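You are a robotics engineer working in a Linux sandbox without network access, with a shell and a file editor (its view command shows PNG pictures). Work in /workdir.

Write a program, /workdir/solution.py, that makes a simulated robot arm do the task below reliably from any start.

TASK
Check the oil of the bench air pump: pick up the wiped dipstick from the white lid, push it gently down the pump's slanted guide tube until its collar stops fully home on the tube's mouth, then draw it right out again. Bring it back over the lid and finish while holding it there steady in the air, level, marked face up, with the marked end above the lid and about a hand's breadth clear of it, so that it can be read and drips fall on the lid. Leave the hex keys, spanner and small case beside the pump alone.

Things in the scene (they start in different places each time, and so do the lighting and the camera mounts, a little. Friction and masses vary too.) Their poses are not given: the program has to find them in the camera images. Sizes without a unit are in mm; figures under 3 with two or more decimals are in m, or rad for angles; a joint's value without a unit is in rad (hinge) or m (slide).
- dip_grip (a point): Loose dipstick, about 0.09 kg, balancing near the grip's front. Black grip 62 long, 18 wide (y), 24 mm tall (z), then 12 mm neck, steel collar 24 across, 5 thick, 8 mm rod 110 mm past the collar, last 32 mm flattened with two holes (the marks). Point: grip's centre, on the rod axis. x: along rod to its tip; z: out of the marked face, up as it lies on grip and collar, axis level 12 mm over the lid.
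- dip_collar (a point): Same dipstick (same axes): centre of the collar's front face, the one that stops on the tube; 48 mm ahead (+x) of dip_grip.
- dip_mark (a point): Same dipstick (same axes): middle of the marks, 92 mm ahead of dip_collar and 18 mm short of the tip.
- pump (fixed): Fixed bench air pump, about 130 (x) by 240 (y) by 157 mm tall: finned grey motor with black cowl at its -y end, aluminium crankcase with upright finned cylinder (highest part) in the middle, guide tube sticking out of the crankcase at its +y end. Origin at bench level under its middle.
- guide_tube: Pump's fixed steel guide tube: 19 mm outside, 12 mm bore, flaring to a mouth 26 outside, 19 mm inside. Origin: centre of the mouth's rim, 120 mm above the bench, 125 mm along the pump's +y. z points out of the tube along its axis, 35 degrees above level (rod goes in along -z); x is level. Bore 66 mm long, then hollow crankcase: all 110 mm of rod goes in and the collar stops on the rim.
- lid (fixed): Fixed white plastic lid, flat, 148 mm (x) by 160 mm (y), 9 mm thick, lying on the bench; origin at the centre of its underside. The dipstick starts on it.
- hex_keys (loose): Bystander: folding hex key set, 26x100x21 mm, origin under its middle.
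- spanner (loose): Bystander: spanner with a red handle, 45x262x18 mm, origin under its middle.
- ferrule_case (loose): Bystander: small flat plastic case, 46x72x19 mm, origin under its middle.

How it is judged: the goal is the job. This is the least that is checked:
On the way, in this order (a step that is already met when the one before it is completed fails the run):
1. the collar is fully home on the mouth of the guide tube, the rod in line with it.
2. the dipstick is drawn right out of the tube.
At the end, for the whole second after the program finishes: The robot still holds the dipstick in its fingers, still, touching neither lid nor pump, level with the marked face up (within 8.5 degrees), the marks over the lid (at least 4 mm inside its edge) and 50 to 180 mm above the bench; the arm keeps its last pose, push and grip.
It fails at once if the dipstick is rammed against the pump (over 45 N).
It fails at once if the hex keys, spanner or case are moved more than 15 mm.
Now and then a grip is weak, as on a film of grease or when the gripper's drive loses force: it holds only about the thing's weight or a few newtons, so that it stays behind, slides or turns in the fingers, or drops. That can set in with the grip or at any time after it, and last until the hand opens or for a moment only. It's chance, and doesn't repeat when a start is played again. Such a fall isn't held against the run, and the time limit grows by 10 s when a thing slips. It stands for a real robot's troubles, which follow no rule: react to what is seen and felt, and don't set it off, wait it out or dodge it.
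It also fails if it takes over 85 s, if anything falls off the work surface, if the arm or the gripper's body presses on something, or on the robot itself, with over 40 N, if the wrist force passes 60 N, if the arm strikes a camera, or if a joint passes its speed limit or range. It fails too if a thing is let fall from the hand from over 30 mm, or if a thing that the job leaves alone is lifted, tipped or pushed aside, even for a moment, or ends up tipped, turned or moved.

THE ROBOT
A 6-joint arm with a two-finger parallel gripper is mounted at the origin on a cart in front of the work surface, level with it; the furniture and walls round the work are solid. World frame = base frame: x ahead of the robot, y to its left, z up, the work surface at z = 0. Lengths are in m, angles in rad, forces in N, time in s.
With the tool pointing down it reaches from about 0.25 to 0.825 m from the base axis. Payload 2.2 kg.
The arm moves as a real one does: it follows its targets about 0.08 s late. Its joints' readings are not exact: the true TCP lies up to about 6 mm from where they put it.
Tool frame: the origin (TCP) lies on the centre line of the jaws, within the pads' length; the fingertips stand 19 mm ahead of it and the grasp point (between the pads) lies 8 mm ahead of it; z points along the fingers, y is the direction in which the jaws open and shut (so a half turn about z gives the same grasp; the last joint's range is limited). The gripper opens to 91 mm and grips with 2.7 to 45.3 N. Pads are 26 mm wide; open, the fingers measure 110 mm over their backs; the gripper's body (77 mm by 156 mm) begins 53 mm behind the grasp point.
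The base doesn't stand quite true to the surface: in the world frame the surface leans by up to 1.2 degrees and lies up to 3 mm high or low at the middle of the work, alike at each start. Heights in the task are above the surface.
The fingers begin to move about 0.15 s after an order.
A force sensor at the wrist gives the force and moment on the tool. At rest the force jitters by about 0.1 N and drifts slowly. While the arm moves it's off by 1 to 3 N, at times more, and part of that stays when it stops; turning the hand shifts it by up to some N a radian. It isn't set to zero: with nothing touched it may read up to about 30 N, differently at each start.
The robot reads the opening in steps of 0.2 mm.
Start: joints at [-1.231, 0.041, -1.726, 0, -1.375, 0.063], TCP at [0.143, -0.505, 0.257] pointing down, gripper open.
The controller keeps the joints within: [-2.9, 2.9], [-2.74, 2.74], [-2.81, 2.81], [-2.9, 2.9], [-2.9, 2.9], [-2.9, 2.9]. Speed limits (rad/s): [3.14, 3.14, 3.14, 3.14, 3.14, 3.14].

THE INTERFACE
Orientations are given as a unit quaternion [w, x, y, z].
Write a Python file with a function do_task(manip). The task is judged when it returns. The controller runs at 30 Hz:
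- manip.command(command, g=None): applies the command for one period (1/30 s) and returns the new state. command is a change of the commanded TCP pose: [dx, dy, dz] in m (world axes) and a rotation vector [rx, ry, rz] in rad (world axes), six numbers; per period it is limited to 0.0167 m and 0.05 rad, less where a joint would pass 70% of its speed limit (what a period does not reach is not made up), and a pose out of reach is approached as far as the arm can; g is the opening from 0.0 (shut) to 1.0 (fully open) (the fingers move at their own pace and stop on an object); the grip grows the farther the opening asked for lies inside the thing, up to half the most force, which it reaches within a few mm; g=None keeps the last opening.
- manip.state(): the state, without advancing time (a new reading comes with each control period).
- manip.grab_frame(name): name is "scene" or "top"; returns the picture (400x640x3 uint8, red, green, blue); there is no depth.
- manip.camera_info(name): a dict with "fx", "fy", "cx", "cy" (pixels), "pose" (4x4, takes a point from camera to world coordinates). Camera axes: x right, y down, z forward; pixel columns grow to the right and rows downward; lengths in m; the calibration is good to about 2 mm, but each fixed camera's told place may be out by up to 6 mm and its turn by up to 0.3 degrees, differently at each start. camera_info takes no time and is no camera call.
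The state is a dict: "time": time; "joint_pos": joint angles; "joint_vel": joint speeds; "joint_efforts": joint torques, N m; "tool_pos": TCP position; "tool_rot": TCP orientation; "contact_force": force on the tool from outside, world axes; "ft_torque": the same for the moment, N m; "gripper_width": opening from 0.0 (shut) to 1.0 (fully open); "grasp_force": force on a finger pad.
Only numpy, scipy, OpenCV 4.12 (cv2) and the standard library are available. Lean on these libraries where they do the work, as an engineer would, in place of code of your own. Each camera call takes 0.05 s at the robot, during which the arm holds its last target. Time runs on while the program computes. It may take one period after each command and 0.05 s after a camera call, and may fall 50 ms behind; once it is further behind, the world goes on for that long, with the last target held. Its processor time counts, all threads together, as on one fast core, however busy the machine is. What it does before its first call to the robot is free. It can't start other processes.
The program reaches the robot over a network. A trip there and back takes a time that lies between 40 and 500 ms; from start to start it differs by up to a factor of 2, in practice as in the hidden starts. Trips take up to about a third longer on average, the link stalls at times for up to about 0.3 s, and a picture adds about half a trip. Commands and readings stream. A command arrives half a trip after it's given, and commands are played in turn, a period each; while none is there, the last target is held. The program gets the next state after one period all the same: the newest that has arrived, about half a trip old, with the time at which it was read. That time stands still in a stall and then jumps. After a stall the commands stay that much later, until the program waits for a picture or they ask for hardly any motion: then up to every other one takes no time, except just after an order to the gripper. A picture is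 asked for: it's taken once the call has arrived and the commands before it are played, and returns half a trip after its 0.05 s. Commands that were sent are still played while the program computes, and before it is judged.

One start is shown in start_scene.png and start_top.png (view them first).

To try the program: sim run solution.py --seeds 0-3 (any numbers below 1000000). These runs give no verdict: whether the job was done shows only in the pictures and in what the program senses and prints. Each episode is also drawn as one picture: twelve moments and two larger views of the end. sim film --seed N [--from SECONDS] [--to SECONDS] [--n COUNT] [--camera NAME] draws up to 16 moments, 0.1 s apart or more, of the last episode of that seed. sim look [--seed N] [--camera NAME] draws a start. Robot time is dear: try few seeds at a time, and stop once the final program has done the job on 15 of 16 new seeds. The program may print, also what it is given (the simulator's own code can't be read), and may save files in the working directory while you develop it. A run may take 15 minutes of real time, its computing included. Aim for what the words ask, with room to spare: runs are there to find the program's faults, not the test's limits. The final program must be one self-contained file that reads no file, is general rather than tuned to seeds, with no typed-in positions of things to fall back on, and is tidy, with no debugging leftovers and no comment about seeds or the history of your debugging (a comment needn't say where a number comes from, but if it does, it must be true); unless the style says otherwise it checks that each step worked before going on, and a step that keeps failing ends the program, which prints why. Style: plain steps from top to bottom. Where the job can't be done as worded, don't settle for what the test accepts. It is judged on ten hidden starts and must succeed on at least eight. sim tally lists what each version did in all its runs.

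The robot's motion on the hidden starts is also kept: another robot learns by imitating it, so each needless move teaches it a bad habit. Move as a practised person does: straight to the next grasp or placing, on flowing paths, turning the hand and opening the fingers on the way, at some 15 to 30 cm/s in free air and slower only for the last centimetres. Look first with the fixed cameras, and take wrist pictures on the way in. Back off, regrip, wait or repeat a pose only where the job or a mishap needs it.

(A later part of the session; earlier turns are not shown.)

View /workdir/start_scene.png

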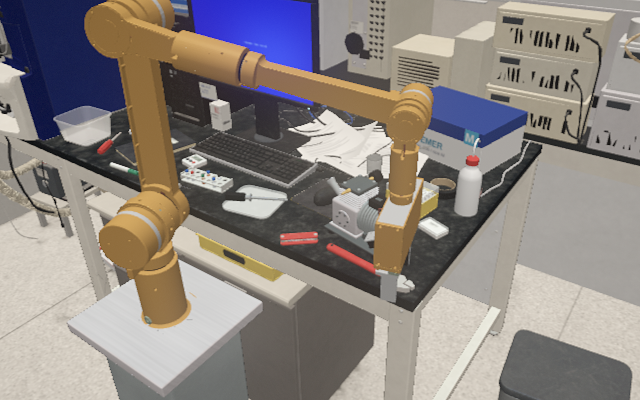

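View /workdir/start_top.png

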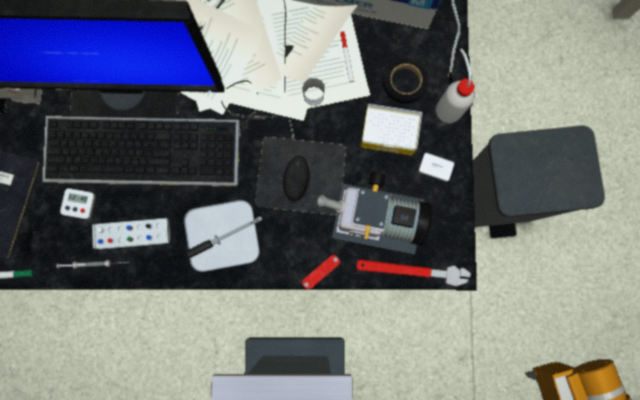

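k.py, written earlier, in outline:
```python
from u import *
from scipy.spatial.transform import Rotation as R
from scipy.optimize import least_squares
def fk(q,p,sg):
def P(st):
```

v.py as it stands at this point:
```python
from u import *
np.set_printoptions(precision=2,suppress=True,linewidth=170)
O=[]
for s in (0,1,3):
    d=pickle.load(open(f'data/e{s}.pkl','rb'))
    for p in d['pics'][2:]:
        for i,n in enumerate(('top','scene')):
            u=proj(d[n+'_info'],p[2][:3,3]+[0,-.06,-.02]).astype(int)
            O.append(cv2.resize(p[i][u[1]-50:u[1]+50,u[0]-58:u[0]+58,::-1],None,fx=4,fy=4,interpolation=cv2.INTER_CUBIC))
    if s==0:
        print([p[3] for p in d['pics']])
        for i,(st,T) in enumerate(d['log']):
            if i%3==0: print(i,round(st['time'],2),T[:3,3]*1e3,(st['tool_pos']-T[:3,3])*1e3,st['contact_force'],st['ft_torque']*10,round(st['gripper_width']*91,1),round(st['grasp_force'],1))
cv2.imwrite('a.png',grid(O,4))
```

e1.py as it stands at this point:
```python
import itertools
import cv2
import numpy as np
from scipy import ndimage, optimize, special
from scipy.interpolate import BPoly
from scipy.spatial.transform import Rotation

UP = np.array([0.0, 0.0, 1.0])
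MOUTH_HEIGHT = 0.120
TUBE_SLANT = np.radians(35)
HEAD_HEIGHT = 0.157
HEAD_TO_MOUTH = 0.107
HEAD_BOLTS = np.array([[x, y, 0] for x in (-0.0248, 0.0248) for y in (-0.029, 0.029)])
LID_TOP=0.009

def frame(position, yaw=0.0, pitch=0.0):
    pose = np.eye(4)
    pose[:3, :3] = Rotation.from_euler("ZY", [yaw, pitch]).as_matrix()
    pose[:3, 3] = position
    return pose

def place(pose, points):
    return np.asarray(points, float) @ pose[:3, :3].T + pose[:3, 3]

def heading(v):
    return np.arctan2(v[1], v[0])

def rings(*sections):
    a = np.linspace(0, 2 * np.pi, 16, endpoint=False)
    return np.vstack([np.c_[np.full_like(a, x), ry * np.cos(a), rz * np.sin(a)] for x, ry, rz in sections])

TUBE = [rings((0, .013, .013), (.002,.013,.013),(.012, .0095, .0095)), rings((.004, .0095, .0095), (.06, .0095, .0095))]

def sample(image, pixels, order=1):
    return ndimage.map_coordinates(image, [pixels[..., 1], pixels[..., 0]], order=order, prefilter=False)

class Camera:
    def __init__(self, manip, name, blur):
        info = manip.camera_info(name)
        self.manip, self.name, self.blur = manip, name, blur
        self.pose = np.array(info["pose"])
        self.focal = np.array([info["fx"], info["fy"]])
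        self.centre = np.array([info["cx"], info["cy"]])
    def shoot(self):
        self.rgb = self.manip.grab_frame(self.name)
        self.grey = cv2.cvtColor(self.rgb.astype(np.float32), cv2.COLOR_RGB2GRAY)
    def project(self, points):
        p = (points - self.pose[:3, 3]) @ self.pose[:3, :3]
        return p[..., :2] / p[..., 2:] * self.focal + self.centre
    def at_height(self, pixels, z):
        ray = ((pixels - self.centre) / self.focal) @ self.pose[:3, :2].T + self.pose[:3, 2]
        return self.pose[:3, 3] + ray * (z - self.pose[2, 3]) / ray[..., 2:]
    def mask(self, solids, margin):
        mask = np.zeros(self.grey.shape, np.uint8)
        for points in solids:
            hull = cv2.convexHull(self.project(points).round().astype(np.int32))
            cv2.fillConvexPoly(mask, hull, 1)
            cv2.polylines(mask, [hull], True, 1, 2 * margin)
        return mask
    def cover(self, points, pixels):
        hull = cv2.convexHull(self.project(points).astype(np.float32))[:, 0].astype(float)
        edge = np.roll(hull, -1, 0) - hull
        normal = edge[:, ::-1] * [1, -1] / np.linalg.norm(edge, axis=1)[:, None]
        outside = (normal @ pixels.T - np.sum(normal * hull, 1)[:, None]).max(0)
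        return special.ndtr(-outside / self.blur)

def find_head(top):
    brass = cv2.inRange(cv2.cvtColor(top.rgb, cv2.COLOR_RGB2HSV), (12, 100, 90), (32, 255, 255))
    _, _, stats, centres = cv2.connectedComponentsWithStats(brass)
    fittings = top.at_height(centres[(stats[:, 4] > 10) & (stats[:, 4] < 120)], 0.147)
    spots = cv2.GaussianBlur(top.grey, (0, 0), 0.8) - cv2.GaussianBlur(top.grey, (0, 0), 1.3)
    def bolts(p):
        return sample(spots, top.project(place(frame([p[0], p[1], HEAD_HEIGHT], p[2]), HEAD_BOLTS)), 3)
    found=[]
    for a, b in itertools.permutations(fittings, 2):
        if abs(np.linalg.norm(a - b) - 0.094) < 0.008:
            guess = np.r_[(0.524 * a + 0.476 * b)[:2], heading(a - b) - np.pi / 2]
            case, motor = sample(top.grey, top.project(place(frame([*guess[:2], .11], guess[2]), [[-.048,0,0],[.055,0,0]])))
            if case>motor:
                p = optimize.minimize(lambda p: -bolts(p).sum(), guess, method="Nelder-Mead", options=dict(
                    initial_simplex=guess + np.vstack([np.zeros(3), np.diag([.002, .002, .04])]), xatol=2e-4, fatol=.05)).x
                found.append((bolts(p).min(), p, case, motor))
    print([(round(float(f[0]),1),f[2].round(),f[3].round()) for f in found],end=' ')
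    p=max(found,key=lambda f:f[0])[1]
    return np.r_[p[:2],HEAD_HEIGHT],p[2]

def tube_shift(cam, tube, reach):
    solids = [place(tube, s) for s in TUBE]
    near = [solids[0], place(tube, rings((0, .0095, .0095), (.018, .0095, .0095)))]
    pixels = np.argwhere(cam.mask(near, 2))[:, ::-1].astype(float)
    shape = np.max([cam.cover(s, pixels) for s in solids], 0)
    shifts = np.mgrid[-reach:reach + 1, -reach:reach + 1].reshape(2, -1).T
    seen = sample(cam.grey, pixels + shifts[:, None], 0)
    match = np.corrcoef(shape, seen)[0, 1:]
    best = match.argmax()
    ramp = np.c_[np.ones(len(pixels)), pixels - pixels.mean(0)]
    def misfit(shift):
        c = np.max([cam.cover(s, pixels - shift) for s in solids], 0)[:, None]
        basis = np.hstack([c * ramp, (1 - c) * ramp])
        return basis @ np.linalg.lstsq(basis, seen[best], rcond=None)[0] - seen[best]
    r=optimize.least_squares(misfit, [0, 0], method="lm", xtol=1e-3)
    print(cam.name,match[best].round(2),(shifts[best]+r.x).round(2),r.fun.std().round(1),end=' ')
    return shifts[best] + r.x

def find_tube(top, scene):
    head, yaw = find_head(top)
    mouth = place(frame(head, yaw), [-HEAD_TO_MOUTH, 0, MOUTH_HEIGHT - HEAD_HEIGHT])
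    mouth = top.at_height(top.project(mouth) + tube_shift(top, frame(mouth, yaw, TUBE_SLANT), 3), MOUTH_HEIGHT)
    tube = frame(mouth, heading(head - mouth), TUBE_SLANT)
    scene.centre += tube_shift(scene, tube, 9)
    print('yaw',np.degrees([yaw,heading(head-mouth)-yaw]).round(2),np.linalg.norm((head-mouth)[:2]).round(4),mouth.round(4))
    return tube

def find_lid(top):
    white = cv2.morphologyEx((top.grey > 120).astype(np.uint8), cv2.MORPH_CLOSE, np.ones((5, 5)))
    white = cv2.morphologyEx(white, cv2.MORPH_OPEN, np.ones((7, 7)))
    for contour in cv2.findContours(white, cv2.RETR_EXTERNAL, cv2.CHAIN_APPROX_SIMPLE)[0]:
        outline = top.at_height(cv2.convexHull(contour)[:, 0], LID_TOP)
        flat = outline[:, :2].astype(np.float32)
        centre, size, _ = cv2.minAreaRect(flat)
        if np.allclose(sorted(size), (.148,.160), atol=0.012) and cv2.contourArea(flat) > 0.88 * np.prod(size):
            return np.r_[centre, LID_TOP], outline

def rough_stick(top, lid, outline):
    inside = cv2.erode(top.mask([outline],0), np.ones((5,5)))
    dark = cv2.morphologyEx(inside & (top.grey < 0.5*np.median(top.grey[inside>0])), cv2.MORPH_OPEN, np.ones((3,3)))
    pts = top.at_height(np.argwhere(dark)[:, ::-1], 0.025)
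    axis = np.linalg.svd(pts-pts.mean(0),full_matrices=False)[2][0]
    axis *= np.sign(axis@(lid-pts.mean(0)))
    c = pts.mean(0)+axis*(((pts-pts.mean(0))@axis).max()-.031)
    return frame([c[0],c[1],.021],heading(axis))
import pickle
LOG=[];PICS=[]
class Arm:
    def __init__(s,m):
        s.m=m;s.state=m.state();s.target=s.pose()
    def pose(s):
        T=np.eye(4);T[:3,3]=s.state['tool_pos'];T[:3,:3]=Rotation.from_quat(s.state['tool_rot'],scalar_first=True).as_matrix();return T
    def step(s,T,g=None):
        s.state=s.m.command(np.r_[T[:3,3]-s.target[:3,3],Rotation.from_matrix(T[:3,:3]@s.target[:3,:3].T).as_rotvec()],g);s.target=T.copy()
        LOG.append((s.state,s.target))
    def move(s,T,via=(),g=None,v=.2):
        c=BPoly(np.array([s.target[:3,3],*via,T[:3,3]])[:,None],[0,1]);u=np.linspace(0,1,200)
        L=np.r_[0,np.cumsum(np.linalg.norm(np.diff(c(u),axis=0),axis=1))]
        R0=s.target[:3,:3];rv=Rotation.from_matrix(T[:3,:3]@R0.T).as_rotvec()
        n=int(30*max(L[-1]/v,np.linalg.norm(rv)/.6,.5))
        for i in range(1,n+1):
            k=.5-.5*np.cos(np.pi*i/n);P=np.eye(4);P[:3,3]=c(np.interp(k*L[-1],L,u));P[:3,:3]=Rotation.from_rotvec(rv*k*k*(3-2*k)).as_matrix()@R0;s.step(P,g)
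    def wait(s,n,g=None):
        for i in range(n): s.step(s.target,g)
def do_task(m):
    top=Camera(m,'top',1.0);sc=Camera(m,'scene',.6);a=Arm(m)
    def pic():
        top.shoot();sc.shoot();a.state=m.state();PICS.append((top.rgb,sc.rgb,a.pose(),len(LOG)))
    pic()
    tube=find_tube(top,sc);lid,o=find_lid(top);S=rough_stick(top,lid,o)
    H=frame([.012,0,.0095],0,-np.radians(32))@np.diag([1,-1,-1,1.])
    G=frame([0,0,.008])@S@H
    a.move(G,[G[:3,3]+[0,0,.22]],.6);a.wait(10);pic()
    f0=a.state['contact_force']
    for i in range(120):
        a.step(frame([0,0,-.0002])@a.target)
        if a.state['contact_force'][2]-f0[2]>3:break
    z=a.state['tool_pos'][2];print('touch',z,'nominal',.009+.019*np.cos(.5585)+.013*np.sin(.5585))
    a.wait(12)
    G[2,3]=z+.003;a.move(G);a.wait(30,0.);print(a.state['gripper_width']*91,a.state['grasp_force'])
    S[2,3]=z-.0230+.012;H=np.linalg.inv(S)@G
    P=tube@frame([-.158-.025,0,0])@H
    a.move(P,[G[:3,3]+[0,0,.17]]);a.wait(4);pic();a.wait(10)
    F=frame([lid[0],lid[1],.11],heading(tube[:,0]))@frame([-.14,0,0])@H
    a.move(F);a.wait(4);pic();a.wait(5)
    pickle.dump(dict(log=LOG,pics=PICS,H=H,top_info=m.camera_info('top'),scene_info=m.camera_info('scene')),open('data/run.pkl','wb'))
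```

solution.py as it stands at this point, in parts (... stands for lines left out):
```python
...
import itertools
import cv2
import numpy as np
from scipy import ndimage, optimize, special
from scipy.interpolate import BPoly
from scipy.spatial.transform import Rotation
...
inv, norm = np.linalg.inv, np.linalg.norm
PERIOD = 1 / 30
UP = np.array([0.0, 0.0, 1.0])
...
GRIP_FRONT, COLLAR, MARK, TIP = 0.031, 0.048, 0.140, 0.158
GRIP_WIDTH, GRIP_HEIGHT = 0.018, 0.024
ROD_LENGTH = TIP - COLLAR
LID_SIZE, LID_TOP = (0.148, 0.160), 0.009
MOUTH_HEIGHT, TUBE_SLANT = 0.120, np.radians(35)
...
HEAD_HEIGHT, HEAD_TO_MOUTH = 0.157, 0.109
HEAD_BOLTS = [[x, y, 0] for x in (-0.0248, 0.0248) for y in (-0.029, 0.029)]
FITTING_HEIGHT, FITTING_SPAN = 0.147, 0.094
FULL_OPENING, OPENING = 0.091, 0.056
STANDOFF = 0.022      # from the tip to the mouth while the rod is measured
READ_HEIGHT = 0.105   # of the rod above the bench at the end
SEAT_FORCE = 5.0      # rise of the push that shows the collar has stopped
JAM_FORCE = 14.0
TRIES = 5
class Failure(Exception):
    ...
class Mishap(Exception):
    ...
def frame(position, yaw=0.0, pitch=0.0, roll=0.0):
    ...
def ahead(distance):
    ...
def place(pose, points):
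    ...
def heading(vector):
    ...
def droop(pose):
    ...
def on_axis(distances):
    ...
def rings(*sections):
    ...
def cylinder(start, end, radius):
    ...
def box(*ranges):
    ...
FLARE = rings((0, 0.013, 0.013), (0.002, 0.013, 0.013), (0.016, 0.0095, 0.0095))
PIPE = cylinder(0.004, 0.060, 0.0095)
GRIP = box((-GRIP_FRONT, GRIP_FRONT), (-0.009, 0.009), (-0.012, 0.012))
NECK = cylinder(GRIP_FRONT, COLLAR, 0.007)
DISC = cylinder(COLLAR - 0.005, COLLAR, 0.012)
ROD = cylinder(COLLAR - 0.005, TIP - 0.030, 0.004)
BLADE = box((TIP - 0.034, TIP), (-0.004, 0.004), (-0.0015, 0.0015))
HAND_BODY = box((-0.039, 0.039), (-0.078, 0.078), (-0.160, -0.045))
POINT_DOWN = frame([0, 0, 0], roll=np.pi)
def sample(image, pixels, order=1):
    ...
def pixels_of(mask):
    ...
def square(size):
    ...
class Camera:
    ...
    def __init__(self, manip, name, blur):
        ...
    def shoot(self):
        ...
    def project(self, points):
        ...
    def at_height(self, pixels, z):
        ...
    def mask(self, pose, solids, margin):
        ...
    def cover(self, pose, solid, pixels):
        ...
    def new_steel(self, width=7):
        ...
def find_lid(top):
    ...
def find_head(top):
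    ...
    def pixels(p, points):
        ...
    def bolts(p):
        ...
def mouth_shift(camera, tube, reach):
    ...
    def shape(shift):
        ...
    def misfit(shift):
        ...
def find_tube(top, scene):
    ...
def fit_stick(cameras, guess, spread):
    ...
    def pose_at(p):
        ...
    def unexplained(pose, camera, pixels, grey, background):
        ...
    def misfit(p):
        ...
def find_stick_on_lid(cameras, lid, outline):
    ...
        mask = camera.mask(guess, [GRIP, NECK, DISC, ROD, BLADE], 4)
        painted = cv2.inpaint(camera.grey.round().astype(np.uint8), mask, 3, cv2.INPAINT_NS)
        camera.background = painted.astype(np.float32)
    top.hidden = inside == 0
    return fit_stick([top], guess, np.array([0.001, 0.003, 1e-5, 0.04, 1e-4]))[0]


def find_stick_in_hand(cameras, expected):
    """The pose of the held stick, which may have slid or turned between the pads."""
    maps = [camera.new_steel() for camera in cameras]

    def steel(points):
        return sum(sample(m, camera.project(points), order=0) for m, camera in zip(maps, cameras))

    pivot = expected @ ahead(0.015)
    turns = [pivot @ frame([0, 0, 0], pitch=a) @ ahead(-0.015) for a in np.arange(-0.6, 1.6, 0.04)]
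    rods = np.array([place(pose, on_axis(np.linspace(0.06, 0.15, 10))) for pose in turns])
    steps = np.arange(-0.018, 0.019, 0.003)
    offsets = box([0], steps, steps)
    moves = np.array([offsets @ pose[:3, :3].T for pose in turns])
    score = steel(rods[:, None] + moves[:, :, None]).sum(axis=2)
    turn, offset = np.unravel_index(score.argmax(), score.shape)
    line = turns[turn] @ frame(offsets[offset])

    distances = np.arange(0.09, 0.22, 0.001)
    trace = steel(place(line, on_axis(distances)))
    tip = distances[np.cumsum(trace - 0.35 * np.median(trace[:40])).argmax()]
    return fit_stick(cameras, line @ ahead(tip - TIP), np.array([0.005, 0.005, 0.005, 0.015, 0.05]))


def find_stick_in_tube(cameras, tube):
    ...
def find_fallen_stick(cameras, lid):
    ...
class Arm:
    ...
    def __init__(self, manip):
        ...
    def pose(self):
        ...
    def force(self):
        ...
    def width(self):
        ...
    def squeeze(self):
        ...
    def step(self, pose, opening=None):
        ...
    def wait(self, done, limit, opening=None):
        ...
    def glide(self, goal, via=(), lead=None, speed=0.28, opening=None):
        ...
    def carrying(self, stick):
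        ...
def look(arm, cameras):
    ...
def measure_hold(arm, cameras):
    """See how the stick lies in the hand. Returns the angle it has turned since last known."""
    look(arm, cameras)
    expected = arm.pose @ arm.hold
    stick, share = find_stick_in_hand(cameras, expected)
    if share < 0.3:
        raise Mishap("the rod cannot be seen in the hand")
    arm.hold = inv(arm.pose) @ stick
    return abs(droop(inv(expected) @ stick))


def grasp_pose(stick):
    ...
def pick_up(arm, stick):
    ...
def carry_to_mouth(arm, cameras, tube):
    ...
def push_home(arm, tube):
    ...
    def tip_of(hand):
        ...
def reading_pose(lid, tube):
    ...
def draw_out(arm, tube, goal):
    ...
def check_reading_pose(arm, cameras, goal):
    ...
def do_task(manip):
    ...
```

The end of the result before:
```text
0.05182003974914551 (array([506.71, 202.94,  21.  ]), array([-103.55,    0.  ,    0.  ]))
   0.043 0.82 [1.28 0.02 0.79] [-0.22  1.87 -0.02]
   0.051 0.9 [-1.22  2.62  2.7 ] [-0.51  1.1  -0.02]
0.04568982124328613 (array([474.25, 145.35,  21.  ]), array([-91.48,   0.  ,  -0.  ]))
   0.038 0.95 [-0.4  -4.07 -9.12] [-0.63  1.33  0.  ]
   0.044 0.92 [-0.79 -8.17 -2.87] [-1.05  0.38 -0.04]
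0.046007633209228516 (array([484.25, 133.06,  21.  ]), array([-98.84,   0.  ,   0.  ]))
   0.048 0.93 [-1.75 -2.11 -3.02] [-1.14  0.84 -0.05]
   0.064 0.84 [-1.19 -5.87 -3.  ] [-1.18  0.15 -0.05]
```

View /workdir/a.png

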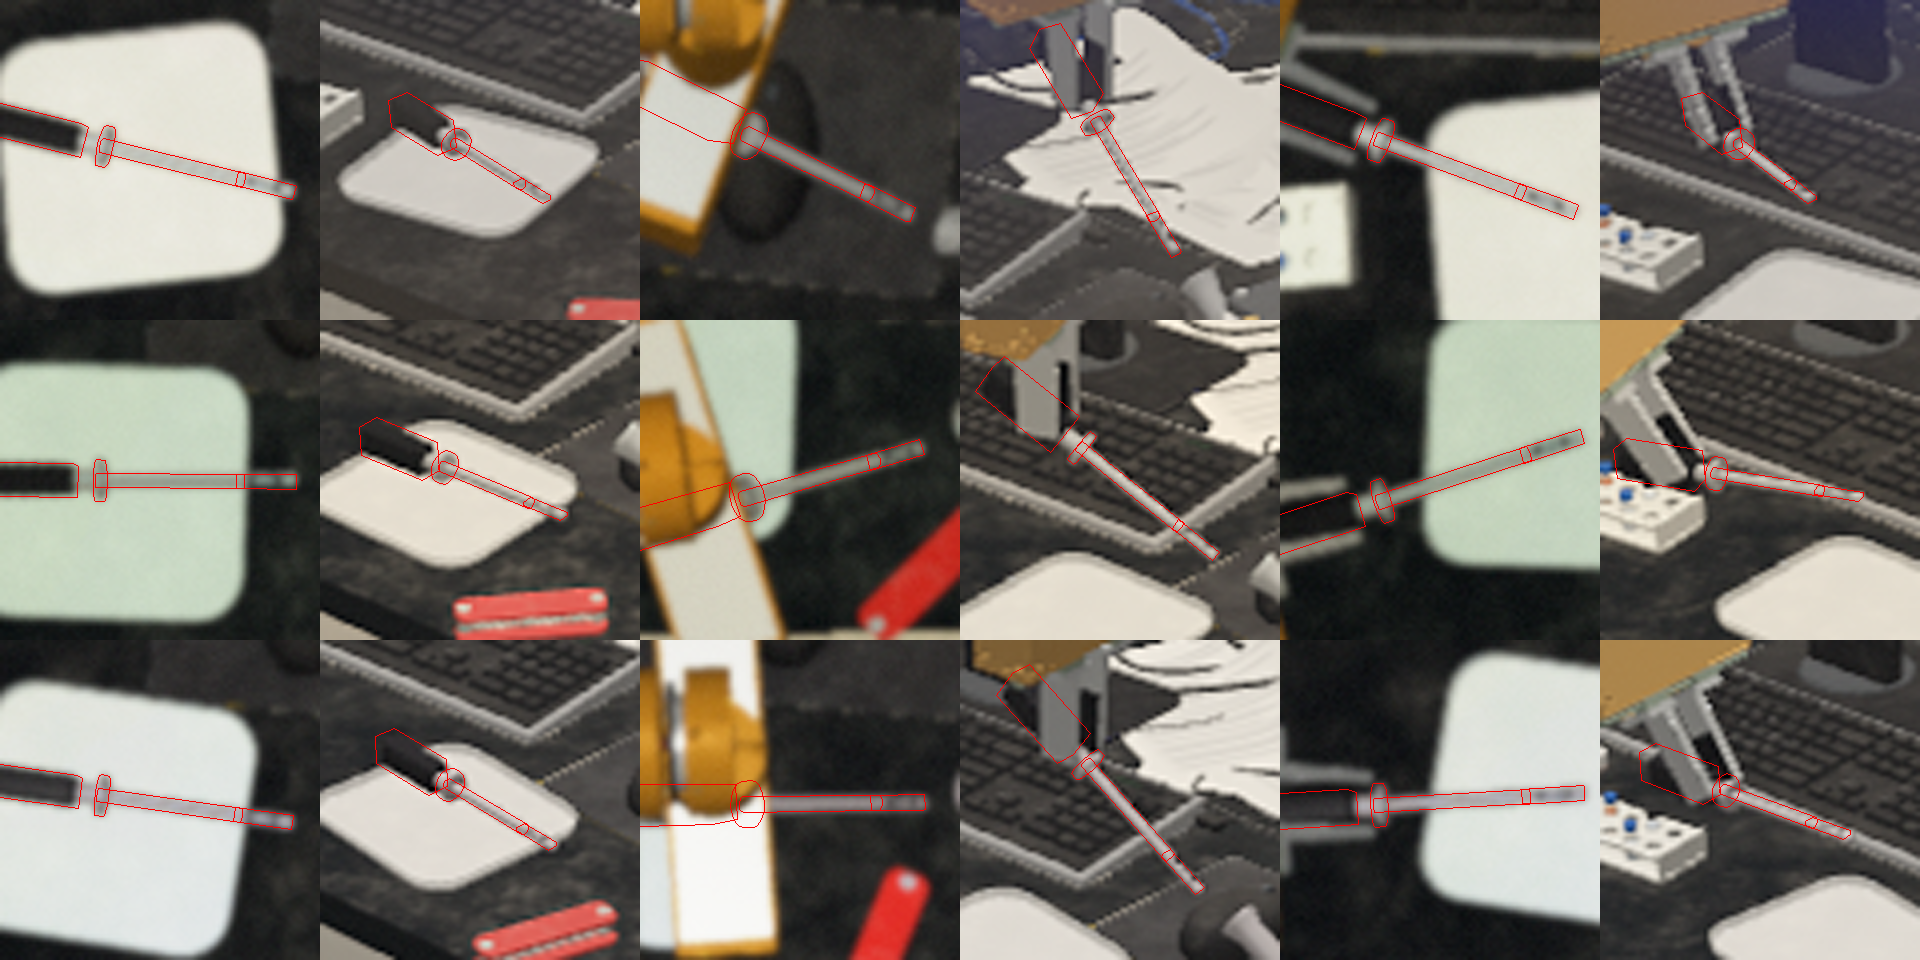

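```bash
cd /workdir; cat > wrap.py <<'E'

import pickle, traceback
np.set_printoptions(precision=1,suppress=True)
_D=dict(log=[],pics=[],ev=[]); _G={'phase':'','n':0,'count':{}}
def _desc(T): return f"{T[:3,3]*1e3} {Rotation.from_matrix(T[:3,:3]).as_euler('ZYX',degrees=True)}"
class _M:
    def __init__(s,m): s.m=m; s.weak=False; s.done=False
    def state(s): return s.m.state()
    def camera_info(s,n): _D[n+'_info']=s.m.camera_info(n); return _D[n+'_info']
    def grab_frame(s,n):
        im=s.m.grab_frame(n); _D['pics'].append((n,im,s.m.state(),_G['arm'].hold)); return im
    def command(s,c,g=None):
        _G['n']+=1
        if FAULT:
            if not s.done and _G['phase']==FAULT[0] and _G['n']>=FAULT[1]: s.weak=s.done=True; s.left=FAULT[3]; print('  FAULT',s.m.state()['time'])
            if s.weak:
                s.left-=1
                if g is not None and g>.3: s.weak=False
                elif s.left<0: s.weak=False; g=0
                else: g=FAULT[2]/91
        st=s.m.command(c,g); _D['log'].append((st,_G['arm'].target,_G['phase'],_G['arm'].hold)); return st
_oi=Arm.__init__
def _ni(s,m): _G['arm']=s; _oi(s,m)
Arm.__init__=_ni
def _w(name):
    f=globals()[name]
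    def g(*a,**k):
        m=_G['arm'].manip; t=m.state()['time']
        if not name.startswith(('find','measure')): _G['phase']=name; _G['n']=0
        r=f(*a,**k)
        if name=='find_tube': _D['tube']=r
        if name=='find_lid': _D['lid']=r; return r
        x=''
        if name=='find_stick_in_hand': x=_desc(inv(a[1])@r[0])+f' share {r[1]:.2f} abs '+_desc(r[0]); _D['ev'].append((len(_D['pics']),r[0]))
        elif isinstance(r,np.ndarray) and r.shape==(4,4):
            x=_desc(r)
            if name.startswith('find') and 'stick' in name: _D['ev'].append((len(_D['pics']),r))
        print(f"{t:.1f}-{m.state()['time']:.1f} {name} {x}")
        return r
    globals()[name]=g
for _n in 'find_lid find_tube find_stick_on_lid find_stick_in_hand find_stick_in_tube find_fallen_stick pick_up carry_to_mouth push_home draw_out lay_down let_go check_reading_pose carry_over_lid'.split():
    if _n in globals(): _w(_n)
_do=do_task
def do_task(m):
    try: _do(_M(m))
    except Exception: traceback.print_exc(); print(traceback.format_exc())
    finally: pickle.dump(_D,open('data/run.pkl','wb'))
E
cat > go.sh <<'E'
#!/bin/bash
# usage: go.sh "FAULT" seeds...
F=$1; shift
(cat solution.py; echo "FAULT=$F"; cat wrap.py) > logged.py
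for s in "$@"; do sim run logged.py --seeds $s | grep -v '^1 run' | sed 's/(forces smoothed.*limit)//'; mv data/run.pkl data/r$s.pkl; python3 an.py $s -q; done
E
chmod +x go.sh
cat > an.py <<'E'
import sys
from k import *
import solution as S
inv=np.linalg.inv
out=[]
for s in [a for a in sys.argv[1:] if a!='-q']:
    d=pickle.load(open(f'data/r{s}.pkl','rb'));tube=d['tube']
    L=[l for l in d['log'] if l[2] in('push_home','draw_out') and l[3] is not None]
    if not L: continue
    tip=np.array([(inv(tube)@P(l[0])@l[3]@S.ahead(S.TIP))[:3,3] for l in L])*1e3
    n=np.nonzero(tip[:,0]>-15)[0][-1];L=L[:n];tip=tip[:n]
    tt=np.array([(inv(tube)@l[1]@l[3]@S.ahead(S.TIP))[:3,3] for l in L])*1e3
    t=np.array([l[0]['time'] for l in L]);F=np.array([l[0]['contact_force'] for l in L]);F=(F-F[0])@tube[:3,:3]
    Mo=np.array([l[0]['ft_torque'] for l in L]);Mo=(Mo-Mo[0])@tube[:3,:3]
    i=F[:,0].argmin();push=np.array([l[2]=='push_home' for l in L])
    print(f"   seat: F {F[i]} depth {tip[i,0]:.1f} lat {tip[i,1:]}; entry {tip[np.argmax(tip[:,0]>0),1:]} maxlat push {abs(F[push,1:]).max(0)} pull {abs(F[~push,1:]).max(0) if (~push).any() else ''} {F[:,0].max():.1f} maxq {abs(np.array([l[0]['joint_pos'] for l in d['log']])).max(0)[[2,5]]}")
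    out.append(plot([(s+' depth',t,np.c_[tip[:,0],tt[:,0]]),('lat y,z meas; y,z target',t,np.c_[tip[:,1:],tt[:,1:]].clip(-10,10)),('F',t,F),('M',t,Mo)],w=600,h=200))
if '-q' not in sys.argv: cv2.imwrite('a.png',grid(out,3))
E
./go.sh None 0 1 2; python3 an.py 0 1 2 >/dev/null
```

View /workdir/a.png

```text
seed 0: ran (15.61 s, 0.1 s of it while the program computed)
  peaks : {'wrist_N': 11.89, 'joint_speed': 0.44}
  printed:
    0.4-0.4 find_tube [ 544.1 -131.2  120. ] [-109.4   35.     0. ]
    0.4-0.4 find_stick_on_lid [506.7 202.9  21. ] [-103.5    0.     0. ]
    0.4-4.9 pick_up 
    7.2-7.2 find_stick_in_hand [-1.3  1.5 -0.5] [-0.3  0.8 -0. ] share 0.86 abs [595.2   9.  225.4] [-109.6   35.8   -0.1]
    4.9-7.2 carry_to_mouth 
    7.2-10.7 push_home 
    10.7-13.7 draw_out 
    14.2-14.2 find_stick_in_hand [1.3 1.1 5.1] [-0.1  0.2 -0. ] share 0.88 abs [531.8 251.9 111.6] [-109.5    0.2    0. ]
    13.7-14.2 check_reading_pose 
seed 0 drawn, picture: /workdir/pics/film_12_0.png
   seat: F [-12.43  -2.09   1.26] depth 108.9 lat [ 1.42 -1.24]; entry [0.12 0.8 ] maxlat push [3.35 1.87] pull [4.38 3.9 ] 3.1 maxq [2.23 2.61]
seed 1: ran (14.87 s, 0.11 s of it while the program computed)
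  peaks : {'wrist_N': 11.91, 'joint_speed': 0.46}
  printed:
    0.3-0.3 find_tube [450.3 -82.3 120. ] [-71.9  35.    0. ]
    0.3-0.4 find_stick_on_lid [474.2 145.4  21. ] [-91.5   0.   -0. ]
    0.4-4.6 pick_up 
    6.6-6.6 find_stick_in_hand [-0.8 -4.2 -5.4] [-0.7  1.2 -0. ] share 0.94 abs [399.8  60.3 220.9] [-72.6  36.1  -0.4]
    4.6-6.6 carry_to_mouth 
    6.6-10.4 push_home 
    10.4-13.1 draw_out 
    13.5-13.5 find_stick_in_hand [-0.8 -2.9  7.7] [-0.4  0.9 -0. ] share 0.84 abs [426.7 210.1 114.2] [-72.4   0.7  -0.1]
    13.1-13.5 check_reading_pose 
seed 1 drawn, picture: /workdir/pics/film_13_1.png
   seat: F [-11.19  -5.17  -1.05] depth 110.7 lat [2.88 2.63]; entry [-0.17  0.81] maxlat push [6.85 6.28] pull [8.01 5.3 ] 2.5 maxq [2.26 2.47]
seed 2: ran (15.54 s, 0.12 s of it while the program computed)
  peaks : {'wrist_N': 11.91, 'joint_speed': 0.39}
  printed:
    0.5-0.5 find_tube [ 529.8 -101.9  120. ] [-105.6   35.     0. ]
    0.5-0.5 find_stick_on_lid [469.9 195.   21. ] [-76.6   0.    0. ]
    0.5-4.9 pick_up 
    7.1-7.1 find_stick_in_hand [-2.   4.  -3.3] [-0.4  1.  -0. ] share 0.90 abs [574.5  42.8 223.3] [-106.    35.9   -0.2]
    4.9-7.1 carry_to_mouth 
    7.1-10.8 push_home 
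    10.8-13.7 draw_out 
    14.1-14.2 find_stick_in_hand [ 0.4 -1.9  8.2] [0.2 1.4 0. ] share 0.90 abs [504.7 254.4 114.5] [-105.4    1.3    0.1]
    13.7-14.2 check_reading_pose 
seed 2 drawn, picture: /workdir/pics/film_14_2.png
   seat: F [-12.07  -1.05   2.1 ] depth 108.9 lat [ 4.62 -2.35]; entry [0.07 0.82] maxlat push [4.42 4.27] pull [5.84 5.51] 2.4 maxq [2.29 2.59]
```

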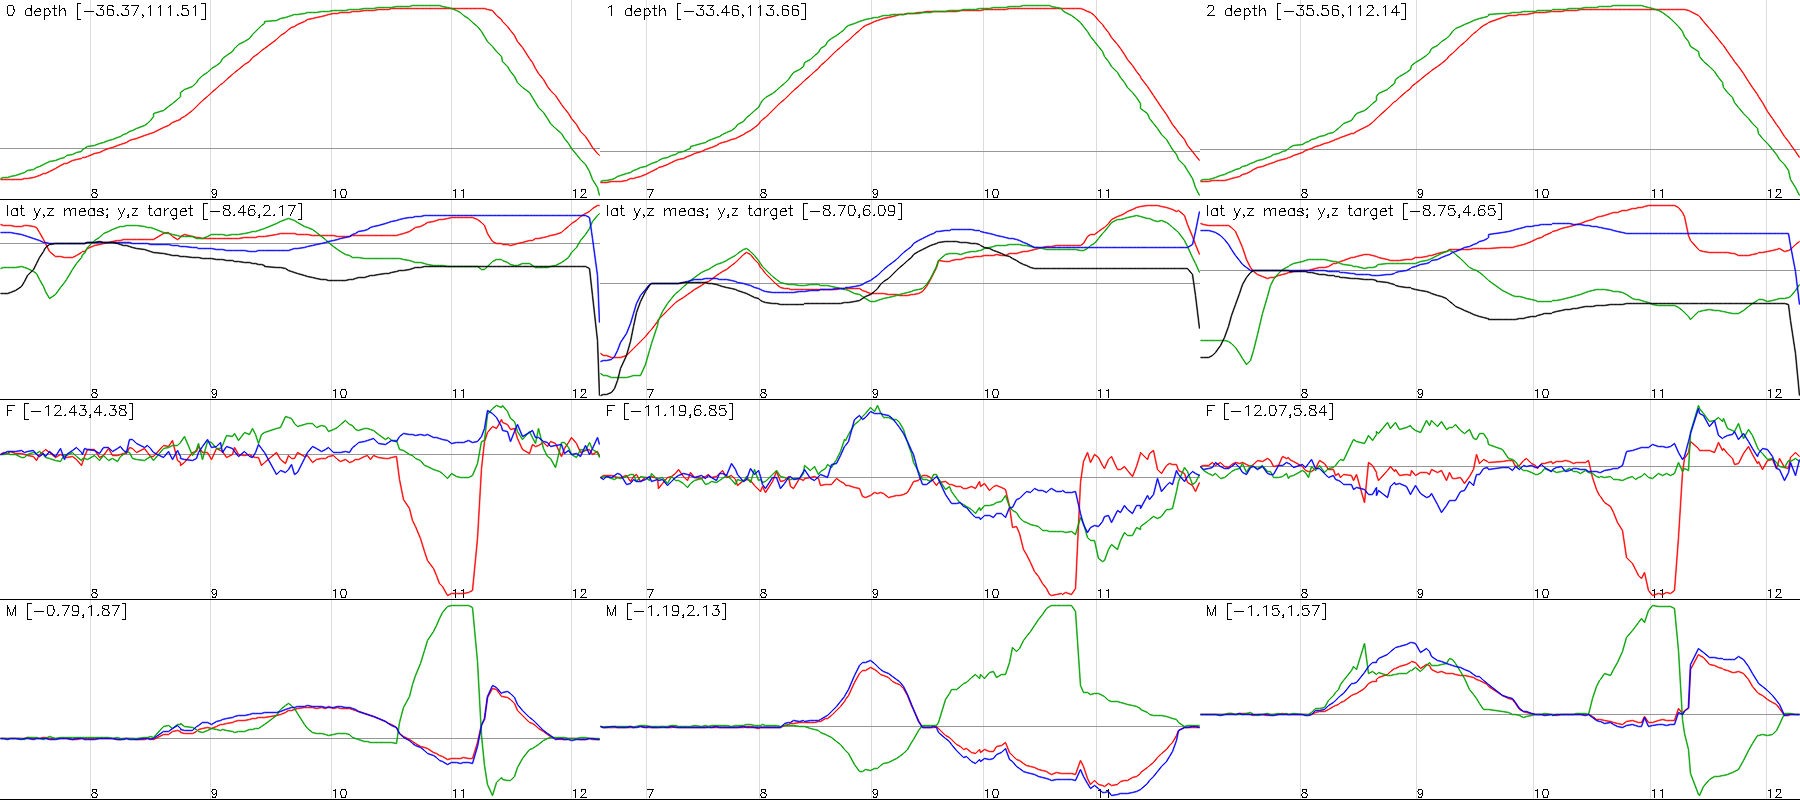

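```bash
cd /workdir; cat solution.py > e2.py; cat >> e2.py <<'E'
import pickle
np.set_printoptions(precision=2,suppress=True)
def do_task(manip):
    arm = Arm(manip);LOG=[];PICS=[]
    cameras = top, scene = Camera(manip, "top", blur=1.0), Camera(manip, "scene", blur=0.6)
    lid, outline = find_lid(top);tube = find_tube(top, scene)
    pick_up(arm, find_stick_on_lid(cameras, lid, outline));carry_to_mouth(arm, cameras, tube)
    tip=lambda:(inv(tube)@arm.pose@arm.hold@ahead(TIP))[:3,3]*1e3
    print('tip',tip())
    at=lambda p:arm.carrying(tube@frame(p)@ahead(-TIP))
    arm.glide(at([-.012,0,0]),speed=.03);h=arm.hold;a=tip();measure_hold(arm,cameras);print('second look',tip()-a);arm.hold=h
    M0=manip.state()['ft_torque']
    for d in (.028,.098):
        arm.glide(at([d,0.001,0]),speed=.06)
        for i in range(210):
            r=.0042*min(1,i/20,(210-i)/20);a=i/90*2*np.pi
            arm.step(at([d,.001+r*np.cos(a),r*np.sin(a)]));LOG.append(np.r_[tip(),(manip.state()['ft_torque']-M0)@tube[:3,:3]])
    arm.glide(at([-.02,0,0]),speed=.08);a=tip();measure_hold(arm,cameras);print('last look',tip()-a)
    np.save('data/run.npy',LOG)
E
for s in 2 1; do sim run e2.py --seeds $s; mv data/run.npy data/p$s.npy; done
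cat > v.py <<'E'
from k import *
O=[]
for s in (2,1):
    L=np.load(f'data/p{s}.npy');t=np.arange(len(L))/30
    O.append(plot([('yz',t,L[:,1:3]),('Mz(+y force), -My(+z force)',t,np.c_[L[:,5],-L[:,4]])],w=900,h=250))
    Q=[]
    for h in (L[:210],L[210:]):
        im=np.full((450,450,3),255,np.uint8)
        for k in range(-7,8): cv2.line(im,(225+30*k,0),(225+30*k,450),(220 if k else 0,)*3);cv2.line(im,(0,225+30*k),(450,225+30*k),(220 if k else 0,)*3)
        for l in h:
            p=np.array([225+30*l[1],225-30*l[2]]);f=np.array([l[5],l[4]]);c=(0,160,0) if np.linalg.norm(f)<.06 else (0,0,255)
            cv2.circle(im,p.astype(int),2,c,-1);cv2.line(im,p.astype(int),(p+f*25).astype(int),c)
        Q.append(im)
    O.append(np.pad(np.hstack(Q),((0,50),(0,0),(0,0))))
cv2.imwrite('a.png',grid(O,2))
E
python3 v.py
```

View /workdir/a.png

```text
seed 2: ran (29.76 s, 0.05 s of it while the program computed)
  peaks (forces smoothed over 0.04 s; joint_speed as a share of its limit): {'wrist_N': 12.42, 'joint_speed': 0.39}
  printed:
    tip [-25.07   3.33  -4.97]
    second look [ 1.57 -3.44  4.72]
    last look [-4.06 -2.62 -3.34]
seed 2 drawn, picture: /workdir/pics/film_15_2.png
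1 run
seed 1: ran (29.02 s, 0.12 s of it while the program computed)
  peaks (forces smoothed over 0.04 s; joint_speed as a share of its limit): {'wrist_N': 7.63, 'joint_speed': 0.46}
  printed:
    tip [-23.66  -5.28  -7.33]
    second look [ 0.39 -2.24  0.72]
    last look [-2.24 -1.49 -1.09]
seed 1 drawn, picture: /workdir/pics/film_16_1.png
1 run
```

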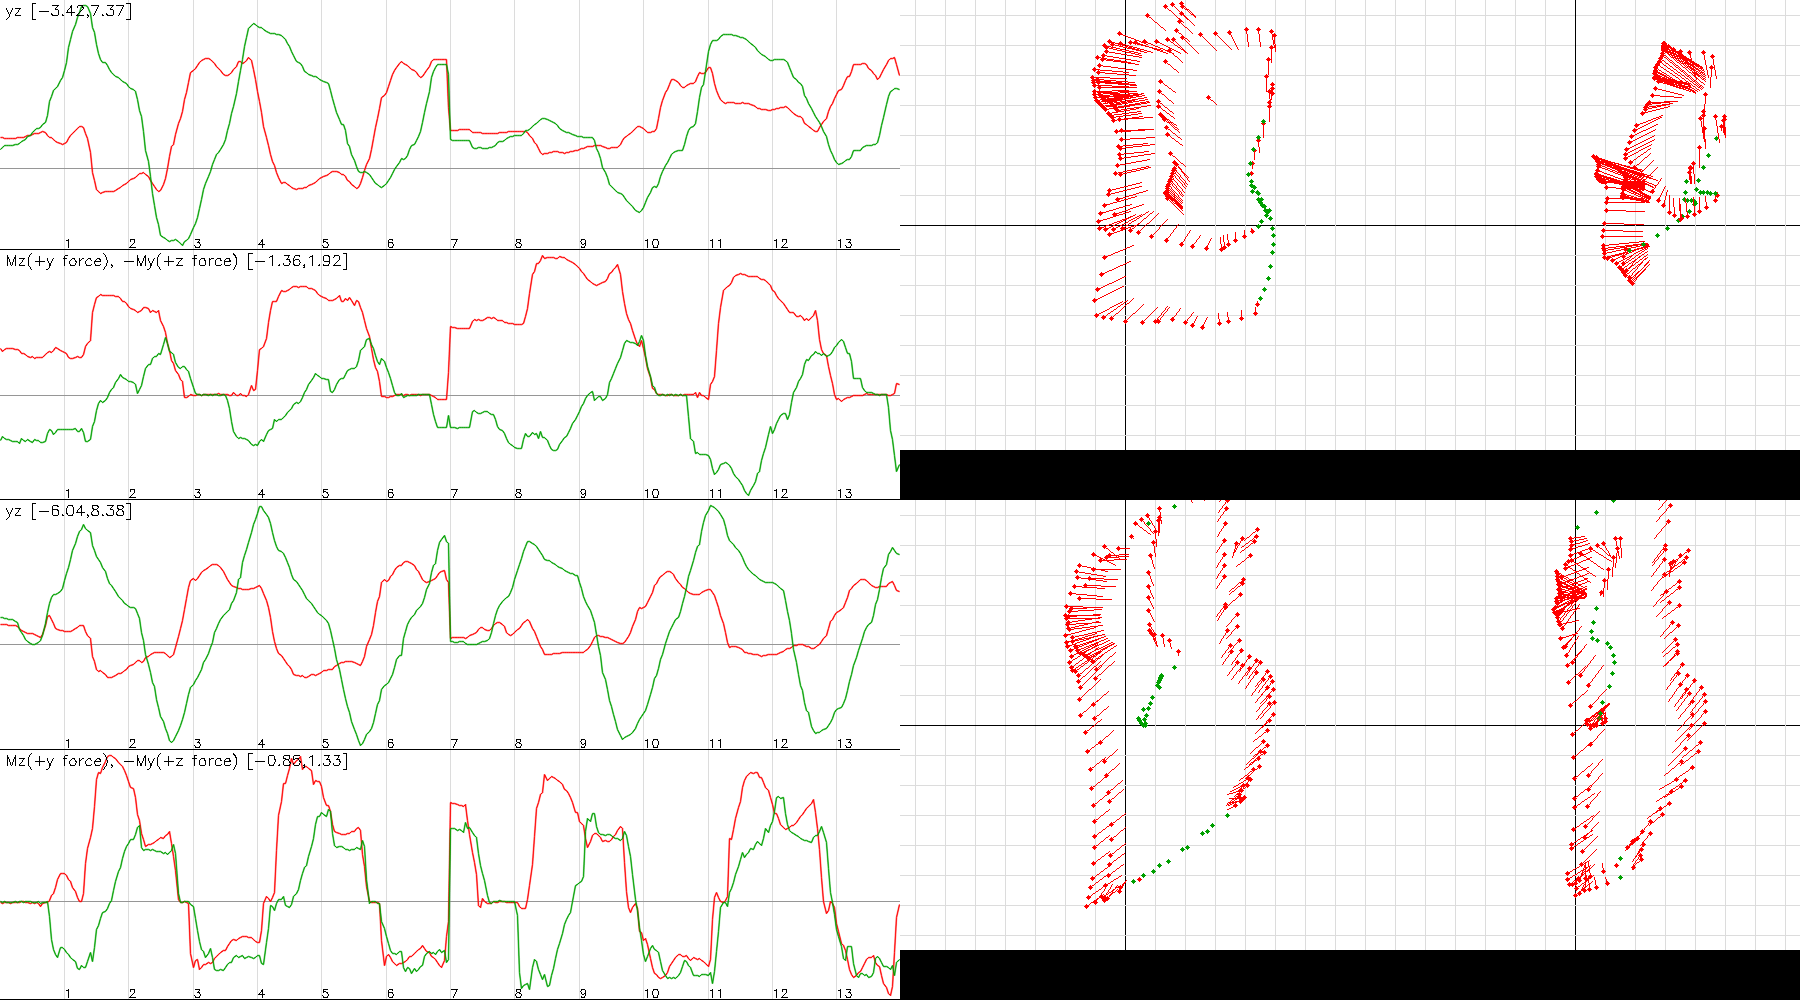

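```bash
cd /workdir; cat solution.py > e2.py; cat >> e2.py <<'E'
import pickle
def do_task(manip):
    arm = Arm(manip);LOG=[];OBS=[]
    st=arm.step
    def step(p,o=None): st(p,o);LOG.append((manip.state(),p))
    arm.step=step
    cameras = top, scene = Camera(manip, "top", blur=1.0), Camera(manip, "scene", blur=0.6)
    lid, outline = find_lid(top);tube = find_tube(top, scene)
    pick_up(arm, find_stick_on_lid(cameras, lid, outline));carry_to_mouth(arm, cameras, tube)
    h=arm.hold;OBS.append((len(LOG),manip.state(),arm.pose@h))
    rg=np.random.default_rng(0)
    for i in range(22):
        if i: arm.glide(arm.carrying(tube@frame([-.035,0,0]+rg.uniform(-.012,.012,3),*rg.uniform(-.02,.02,3))@ahead(-TIP)),speed=.08)
        measure_hold(arm,cameras);OBS.append((len(LOG),manip.state(),arm.pose@arm.hold));arm.hold=h
    pickle.dump((LOG,OBS,h,tube),open('data/h2.pkl','wb'))
E
sim run e2.py --seeds 2
cat > k2.py <<'E'
from k import *
def fk2(q,p):
    T=np.eye(4)
    offs=[[0,0,0],[p[0],0,p[1]],[0,0,p[2]],[p[3],p[4],p[5]],[p[8],0,0],[p[6],p[9],p[7]]]
    for a,s,o,x in zip('zyyzyz',sg,offs,q):
        A=np.eye(4);A[:3,3]=o;c,n=np.cos(s*x),np.sin(s*x)
        A[:3,:3]=[[c,-n,0],[n,c,0],[0,0,1]] if a=='z' else [[c,0,n],[0,1,0],[-n,0,c]];T=T@A
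    return T@np.diag([-1,-1,1,1.])
L=pickle.load(open('data/e0.pkl','rb'))['log']
r=least_squares(lambda p:np.ravel([fk2(s['joint_pos'],p)-P(s) for s,_ in L[::8]]),[0,.25,.4,0,0,.4,0,.25,0,0]);p=r.x
if __name__=="__main__":
  print(p.round(4).tolist(),abs(r.fun).max())
  LOG,OBS,h,tube=pickle.load(open('data/h2.pkl','rb'))
  tp=np.array([.12,0,0,1]);pq=LOG[OBS[0][0]-12][0]['joint_pos']
  for n,s,T in OBS:
    print(((T-P(s)@h)@tp)[:3]@tube[:3,:3]*1e3,((s['joint_pos']-pq)*1e3).round(),s['joint_efforts'].round(1));pq=s['joint_pos']
E
python3 k2.py
```

```text
seed 2: ran (37.8 s, 0.31 s of it while the program computed)
  peaks (forces smoothed over 0.04 s; joint_speed as a share of its limit): {'wrist_N': 2.0, 'joint_speed': 0.39}
seed 2 drawn, picture: /workdir/pics/film_17_2.png
1 run
[0.0, 0.2488, 0.3915, 0.0, 0.0109, 0.5179, -0.0, 0.2816, 0.0, -0.0437] 2.0006274414896552e-10
[0. 0. 0.] [-173.    4.   30.   92.   17. -113.] [-3.6 -8.2  6.7  0.8  1.5 -0.3]
[ 1.62 -3.51  3.88] [-2.  0. -1.  0.  0. -0.] [-3.6 -8.1  6.7  0.9  1.4 -0.3]
[ 1.88 -4.11  4.28] [ 26. -10. -13. -10.   5.  49.] [  3.4 -24.7   6.6  -1.8   1.4   0.3]
[ 1.56 -3.2   4.12] [-17.   9.  31.   3. -29. -69.] [-3.5 -8.1 20.1  0.8 -1.4 -0.3]
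[ 1.25 -4.34  4.98] [ -5. -37. -39.   2.   3.  32.] [ -3.4 -23.6   6.7   0.8   1.5   0.3]
[ 1.45 -4.    4.6 ] [33. 44. 34. -8.  9. 39.] [ 3.  -9.  20.1 -1.8  1.5  0.3]
[ 1.32 -2.53  3.03] [-25. -52. -29.  -7.  -3. -52.] [ -3.2 -22.8   6.8  -1.7  -1.4  -0.3]
[ 2.74 -5.87  6.8 ] [17. 37.  3.  0. 13. 18.] [ 3.3 -8.9 20.  -1.3  1.7  0.3]
[ 1.1  -3.2   4.13] [-23.  22.  63.   5. -46. -13.] [-3.4 -9.3 19.6  0.8 -1.5 -0.3]
[ 1.43 -3.84  4.29] [ 33. -38. -72. -22.  48.  28.] [  3.1 -24.1   6.2  -1.9   1.5   0.3]
[ 1.41 -3.21  4.19] [-26.  47.  90.  38. -64. -27.] [ -3.  -10.4  19.8   0.8  -1.5  -0.3]
[ 1.6  -3.56  4.47] [ 32. -41. -73. -29.  34.  19.] [  3.  -23.7   6.4  -1.8   1.4   0.3]
[ 1.6  -3.89  4.6 ] [  6.   0. -15.  -4.  30.  29.] [  3.1 -10.8   7.7  -1.9   1.4   0.4]
[ 1.23 -3.35  3.98] [-22.  42.  66.  13. -22.  -4.] [ -3.5 -10.4  20.3   0.8  -1.4  -0.3]
[ 1.1  -3.76  4.37] [ -8. -15. -19.  -3.  12. -15.] [ -3.1 -25.3   6.7  -1.8   1.5  -0.3]
[ 2.2  -3.67  3.88] [-13. -34. -43.  -2.   3. -20.] [ -3.1 -22.2   7.3  -1.8   1.4  -0.3]
[ 1.04 -3.76  4.53] [ 28.  16.  24. -19.  -8.  16.] [ 3.3 -8.  20.2 -1.8 -1.4  0.3]
[ 2.14 -3.23  3.67] [-25.   9. -20.  31.  48. -24.] [-3.3 -9.4  6.7  0.8  1.5 -0.3]
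[ 2.16 -3.41  4.54] [ 13.  13.  64. -10. -82.  -2.] [  3.4 -10.1  21.1  -1.8  -1.5  -0.1]
[ 1.77 -4.11  4.14] [ -3.  -2. -45.  -8.  57.  26.] [ -3.5 -25.1   6.7  -1.8   1.5   0.3]
[ 1.66 -3.08  4.47] [  1.  20.  62.  27. -76.  -9.] [ 3.4 -8.8 20.2  1.  -1.5 -0.4]
[ 2.04 -3.38  3.99] [-28. -29. -39.   3.  14. -30.] [ -3.4 -25.1   6.7   0.8   1.4  -0.3]
[ 0.44 -3.66  4.61] [ 34. -13.  -9. -28.   4.  27.] [  3.1 -23.2   7.1  -1.9   1.    0.3]
```

```bash
cd /workdir; cat > v.py <<'E'
from k import *
import solution as S
inv=np.linalg.inv
for s in (2,1):
    d=pickle.load(open(f'data/r{s}.pkl','rb'));tube=d['tube']
    L=[l for l in d['log'] if l[2]=='carry_to_mouth'][-12:];h=L[0][3]
    f=lambda T:(inv(tube)@T@h@S.ahead(S.TIP))[:3,3]*1e3
    for l in L: print(round(l[0]['time'],2),f(l[1]),f(P(l[0])),l[0]['joint_vel'])
    for p in d['pics'][2:4]: print(p[0],p[2]['time'],f(P(p[2])),p[2]['joint_vel'])
    for l in [l for l in d['log'] if l[2]=='push_home'][:5]: print(round(l[0]['time'],2),f(l[1]),f(P(l[0])),l[0]['joint_vel'])
E
python3 v.py
```

```text
6.28 [-46.91  -7.56  -6.31] [-68.3  -27.7  -25.31] [-0.71 -0.04  0.3   0.56 -0.03 -0.35]
6.33 [-42.3   -4.88  -4.03] [-65.1  -22.78 -20.39] [-0.68 -0.01  0.28  0.49 -0.02 -0.36]
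6.36 [-37.78  -2.87  -2.35] [-62.08 -18.7  -16.49] [-0.65  0.    0.25  0.43 -0.01 -0.36]
6.39 [-33.62  -1.52  -1.23] [-58.83 -14.61 -12.45] [-0.61  0.    0.21  0.36  0.   -0.36]
6.39 [-30.06  -0.72  -0.57] [-58.83 -14.61 -12.45] [-0.61  0.    0.21  0.36  0.   -0.36]
6.42 [-27.22  -0.3   -0.24] [-56.16 -11.68  -9.4 ] [-0.57  0.    0.18  0.31 -0.   -0.35]
6.48 [-25.12  -0.11  -0.08] [-48.19  -5.35  -1.83] [-0.45  0.    0.07  0.18  0.   -0.31]
6.53 [-23.69  -0.03  -0.02] [-42.61  -3.08   1.72] [-0.36  0.01  0.    0.11 -0.   -0.27]
6.54 [-22.8   -0.01  -0.01] [-40.37  -2.56   2.8 ] [-0.32  0.01 -0.01  0.1   0.01 -0.24]
6.57 [-22.31  -0.    -0.  ] [-37.57  -1.35   4.12] [-0.27  0.01  0.    0.07  0.09 -0.22]
6.61 [-22.09  -0.    -0.  ] [-34.27   1.33   5.55] [-0.18  0.01 -0.    0.05  0.11 -0.16]
6.64 [-22.01  -0.    -0.  ] [-32.46   3.13   6.22] [-0.13  0.   -0.02  0.03  0.09 -0.12]
top 6.8917 [-24.6    1.39   2.37] [ 0.    0.01 -0.02  0.    0.01 -0.  ]
scene 7.1083 [-23.25   0.52   1.22] [-0.01  0.   -0.   -0.    0.   -0.  ]
7.14 [-22.   0.  -0.] [-23.04   0.47   1.21] [-0.01  0.   -0.01 -0.    0.   -0.  ]
7.17 [-21.78  -0.     0.  ] [-22.87   0.42   1.21] [-0.01  0.   -0.    0.    0.   -0.  ]
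7.22 [-21.33  -0.02   0.03] [-22.69   0.38   1.21] [-0.  0. -0. -0.  0. -0.]
7.25 [-20.67  -0.06   0.14] [-22.56   0.35   1.21] [-0.01  0.   -0.    0.    0.   -0.  ]
7.28 [-19.78  -0.17   0.37] [-22.48   0.34   1.21] [-0.01 -0.   -0.    0.    0.   -0.  ]
5.78 [-47.11   8.19  -6.57] [-53.69  34.9  -21.2 ] [-0.67 -0.69 -0.06  0.8  -0.34 -1.38]
5.81 [-43.31   5.04  -3.88] [-54.74  31.46 -17.11] [-0.68 -0.64 -0.05  0.73 -0.36 -1.3 ]
5.86 [-38.95   2.78  -2.04] [-55.06  25.84 -10.69] [-0.68 -0.54 -0.06  0.6  -0.35 -1.17]
5.89 [-34.64   1.39  -0.96] [-54.17  21.99  -6.43] [-0.67 -0.47 -0.07  0.5  -0.3  -1.06]
5.92 [-30.86   0.63  -0.41] [-52.82  19.17  -3.37] [-0.65 -0.4  -0.08  0.42 -0.25 -0.97]
5.96 [-27.81   0.25  -0.16] [-49.27  14.93   1.13] [-0.6  -0.27 -0.09  0.29 -0.14 -0.82]
5.99 [-25.53   0.09  -0.05] [-45.45  12.13   3.92] [-0.53 -0.17 -0.1   0.21 -0.05 -0.68]
6.03 [-23.95   0.03  -0.02] [-41.19   9.93   5.82] [-0.45 -0.07 -0.09  0.14  0.   -0.54]
6.06 [-22.95   0.01  -0.  ] [-36.99   7.89   6.83] [-0.35  0.   -0.08  0.09  0.   -0.41]
6.09 [-22.38   0.    -0.  ] [-33.35   5.98   7.29] [-0.27 -0.   -0.07  0.06  0.   -0.3 ]
6.12 [-22.11   0.    -0.  ] [-30.64   4.52   7.64] [-0.19  0.   -0.06  0.04 -0.   -0.22]
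6.14 [-22.02   0.    -0.  ] [-29.57   3.87   7.65] [-0.16  0.01 -0.05  0.04  0.   -0.18]
top 6.375 [-23.84   1.51   3.16] [-0.    0.01 -0.02  0.01  0.01 -0.  ]
scene 6.5583 [-22.96   0.66   1.74] [-0.01  0.   -0.01  0.    0.   -0.  ]
6.58 [-22.  -0.   0.] [-22.87   0.57   1.64] [-0.01  0.   -0.01  0.    0.   -0.  ]
6.62 [-21.78   0.     0.01] [-22.75   0.47   1.54] [-0.01  0.   -0.    0.    0.   -0.  ]
6.64 [-21.33   0.03   0.05] [-22.66   0.4    1.48] [-0.  0. -0.  0.  0. -0.]
6.68 [-20.67   0.13   0.19] [-22.54   0.3    1.4 ] [-0.01  0.   -0.    0.    0.   -0.  ]
6.72 [-19.79   0.37   0.53] [-22.42   0.27   1.36] [-0.01  0.   -0.    0.    0.01 -0.01]
```

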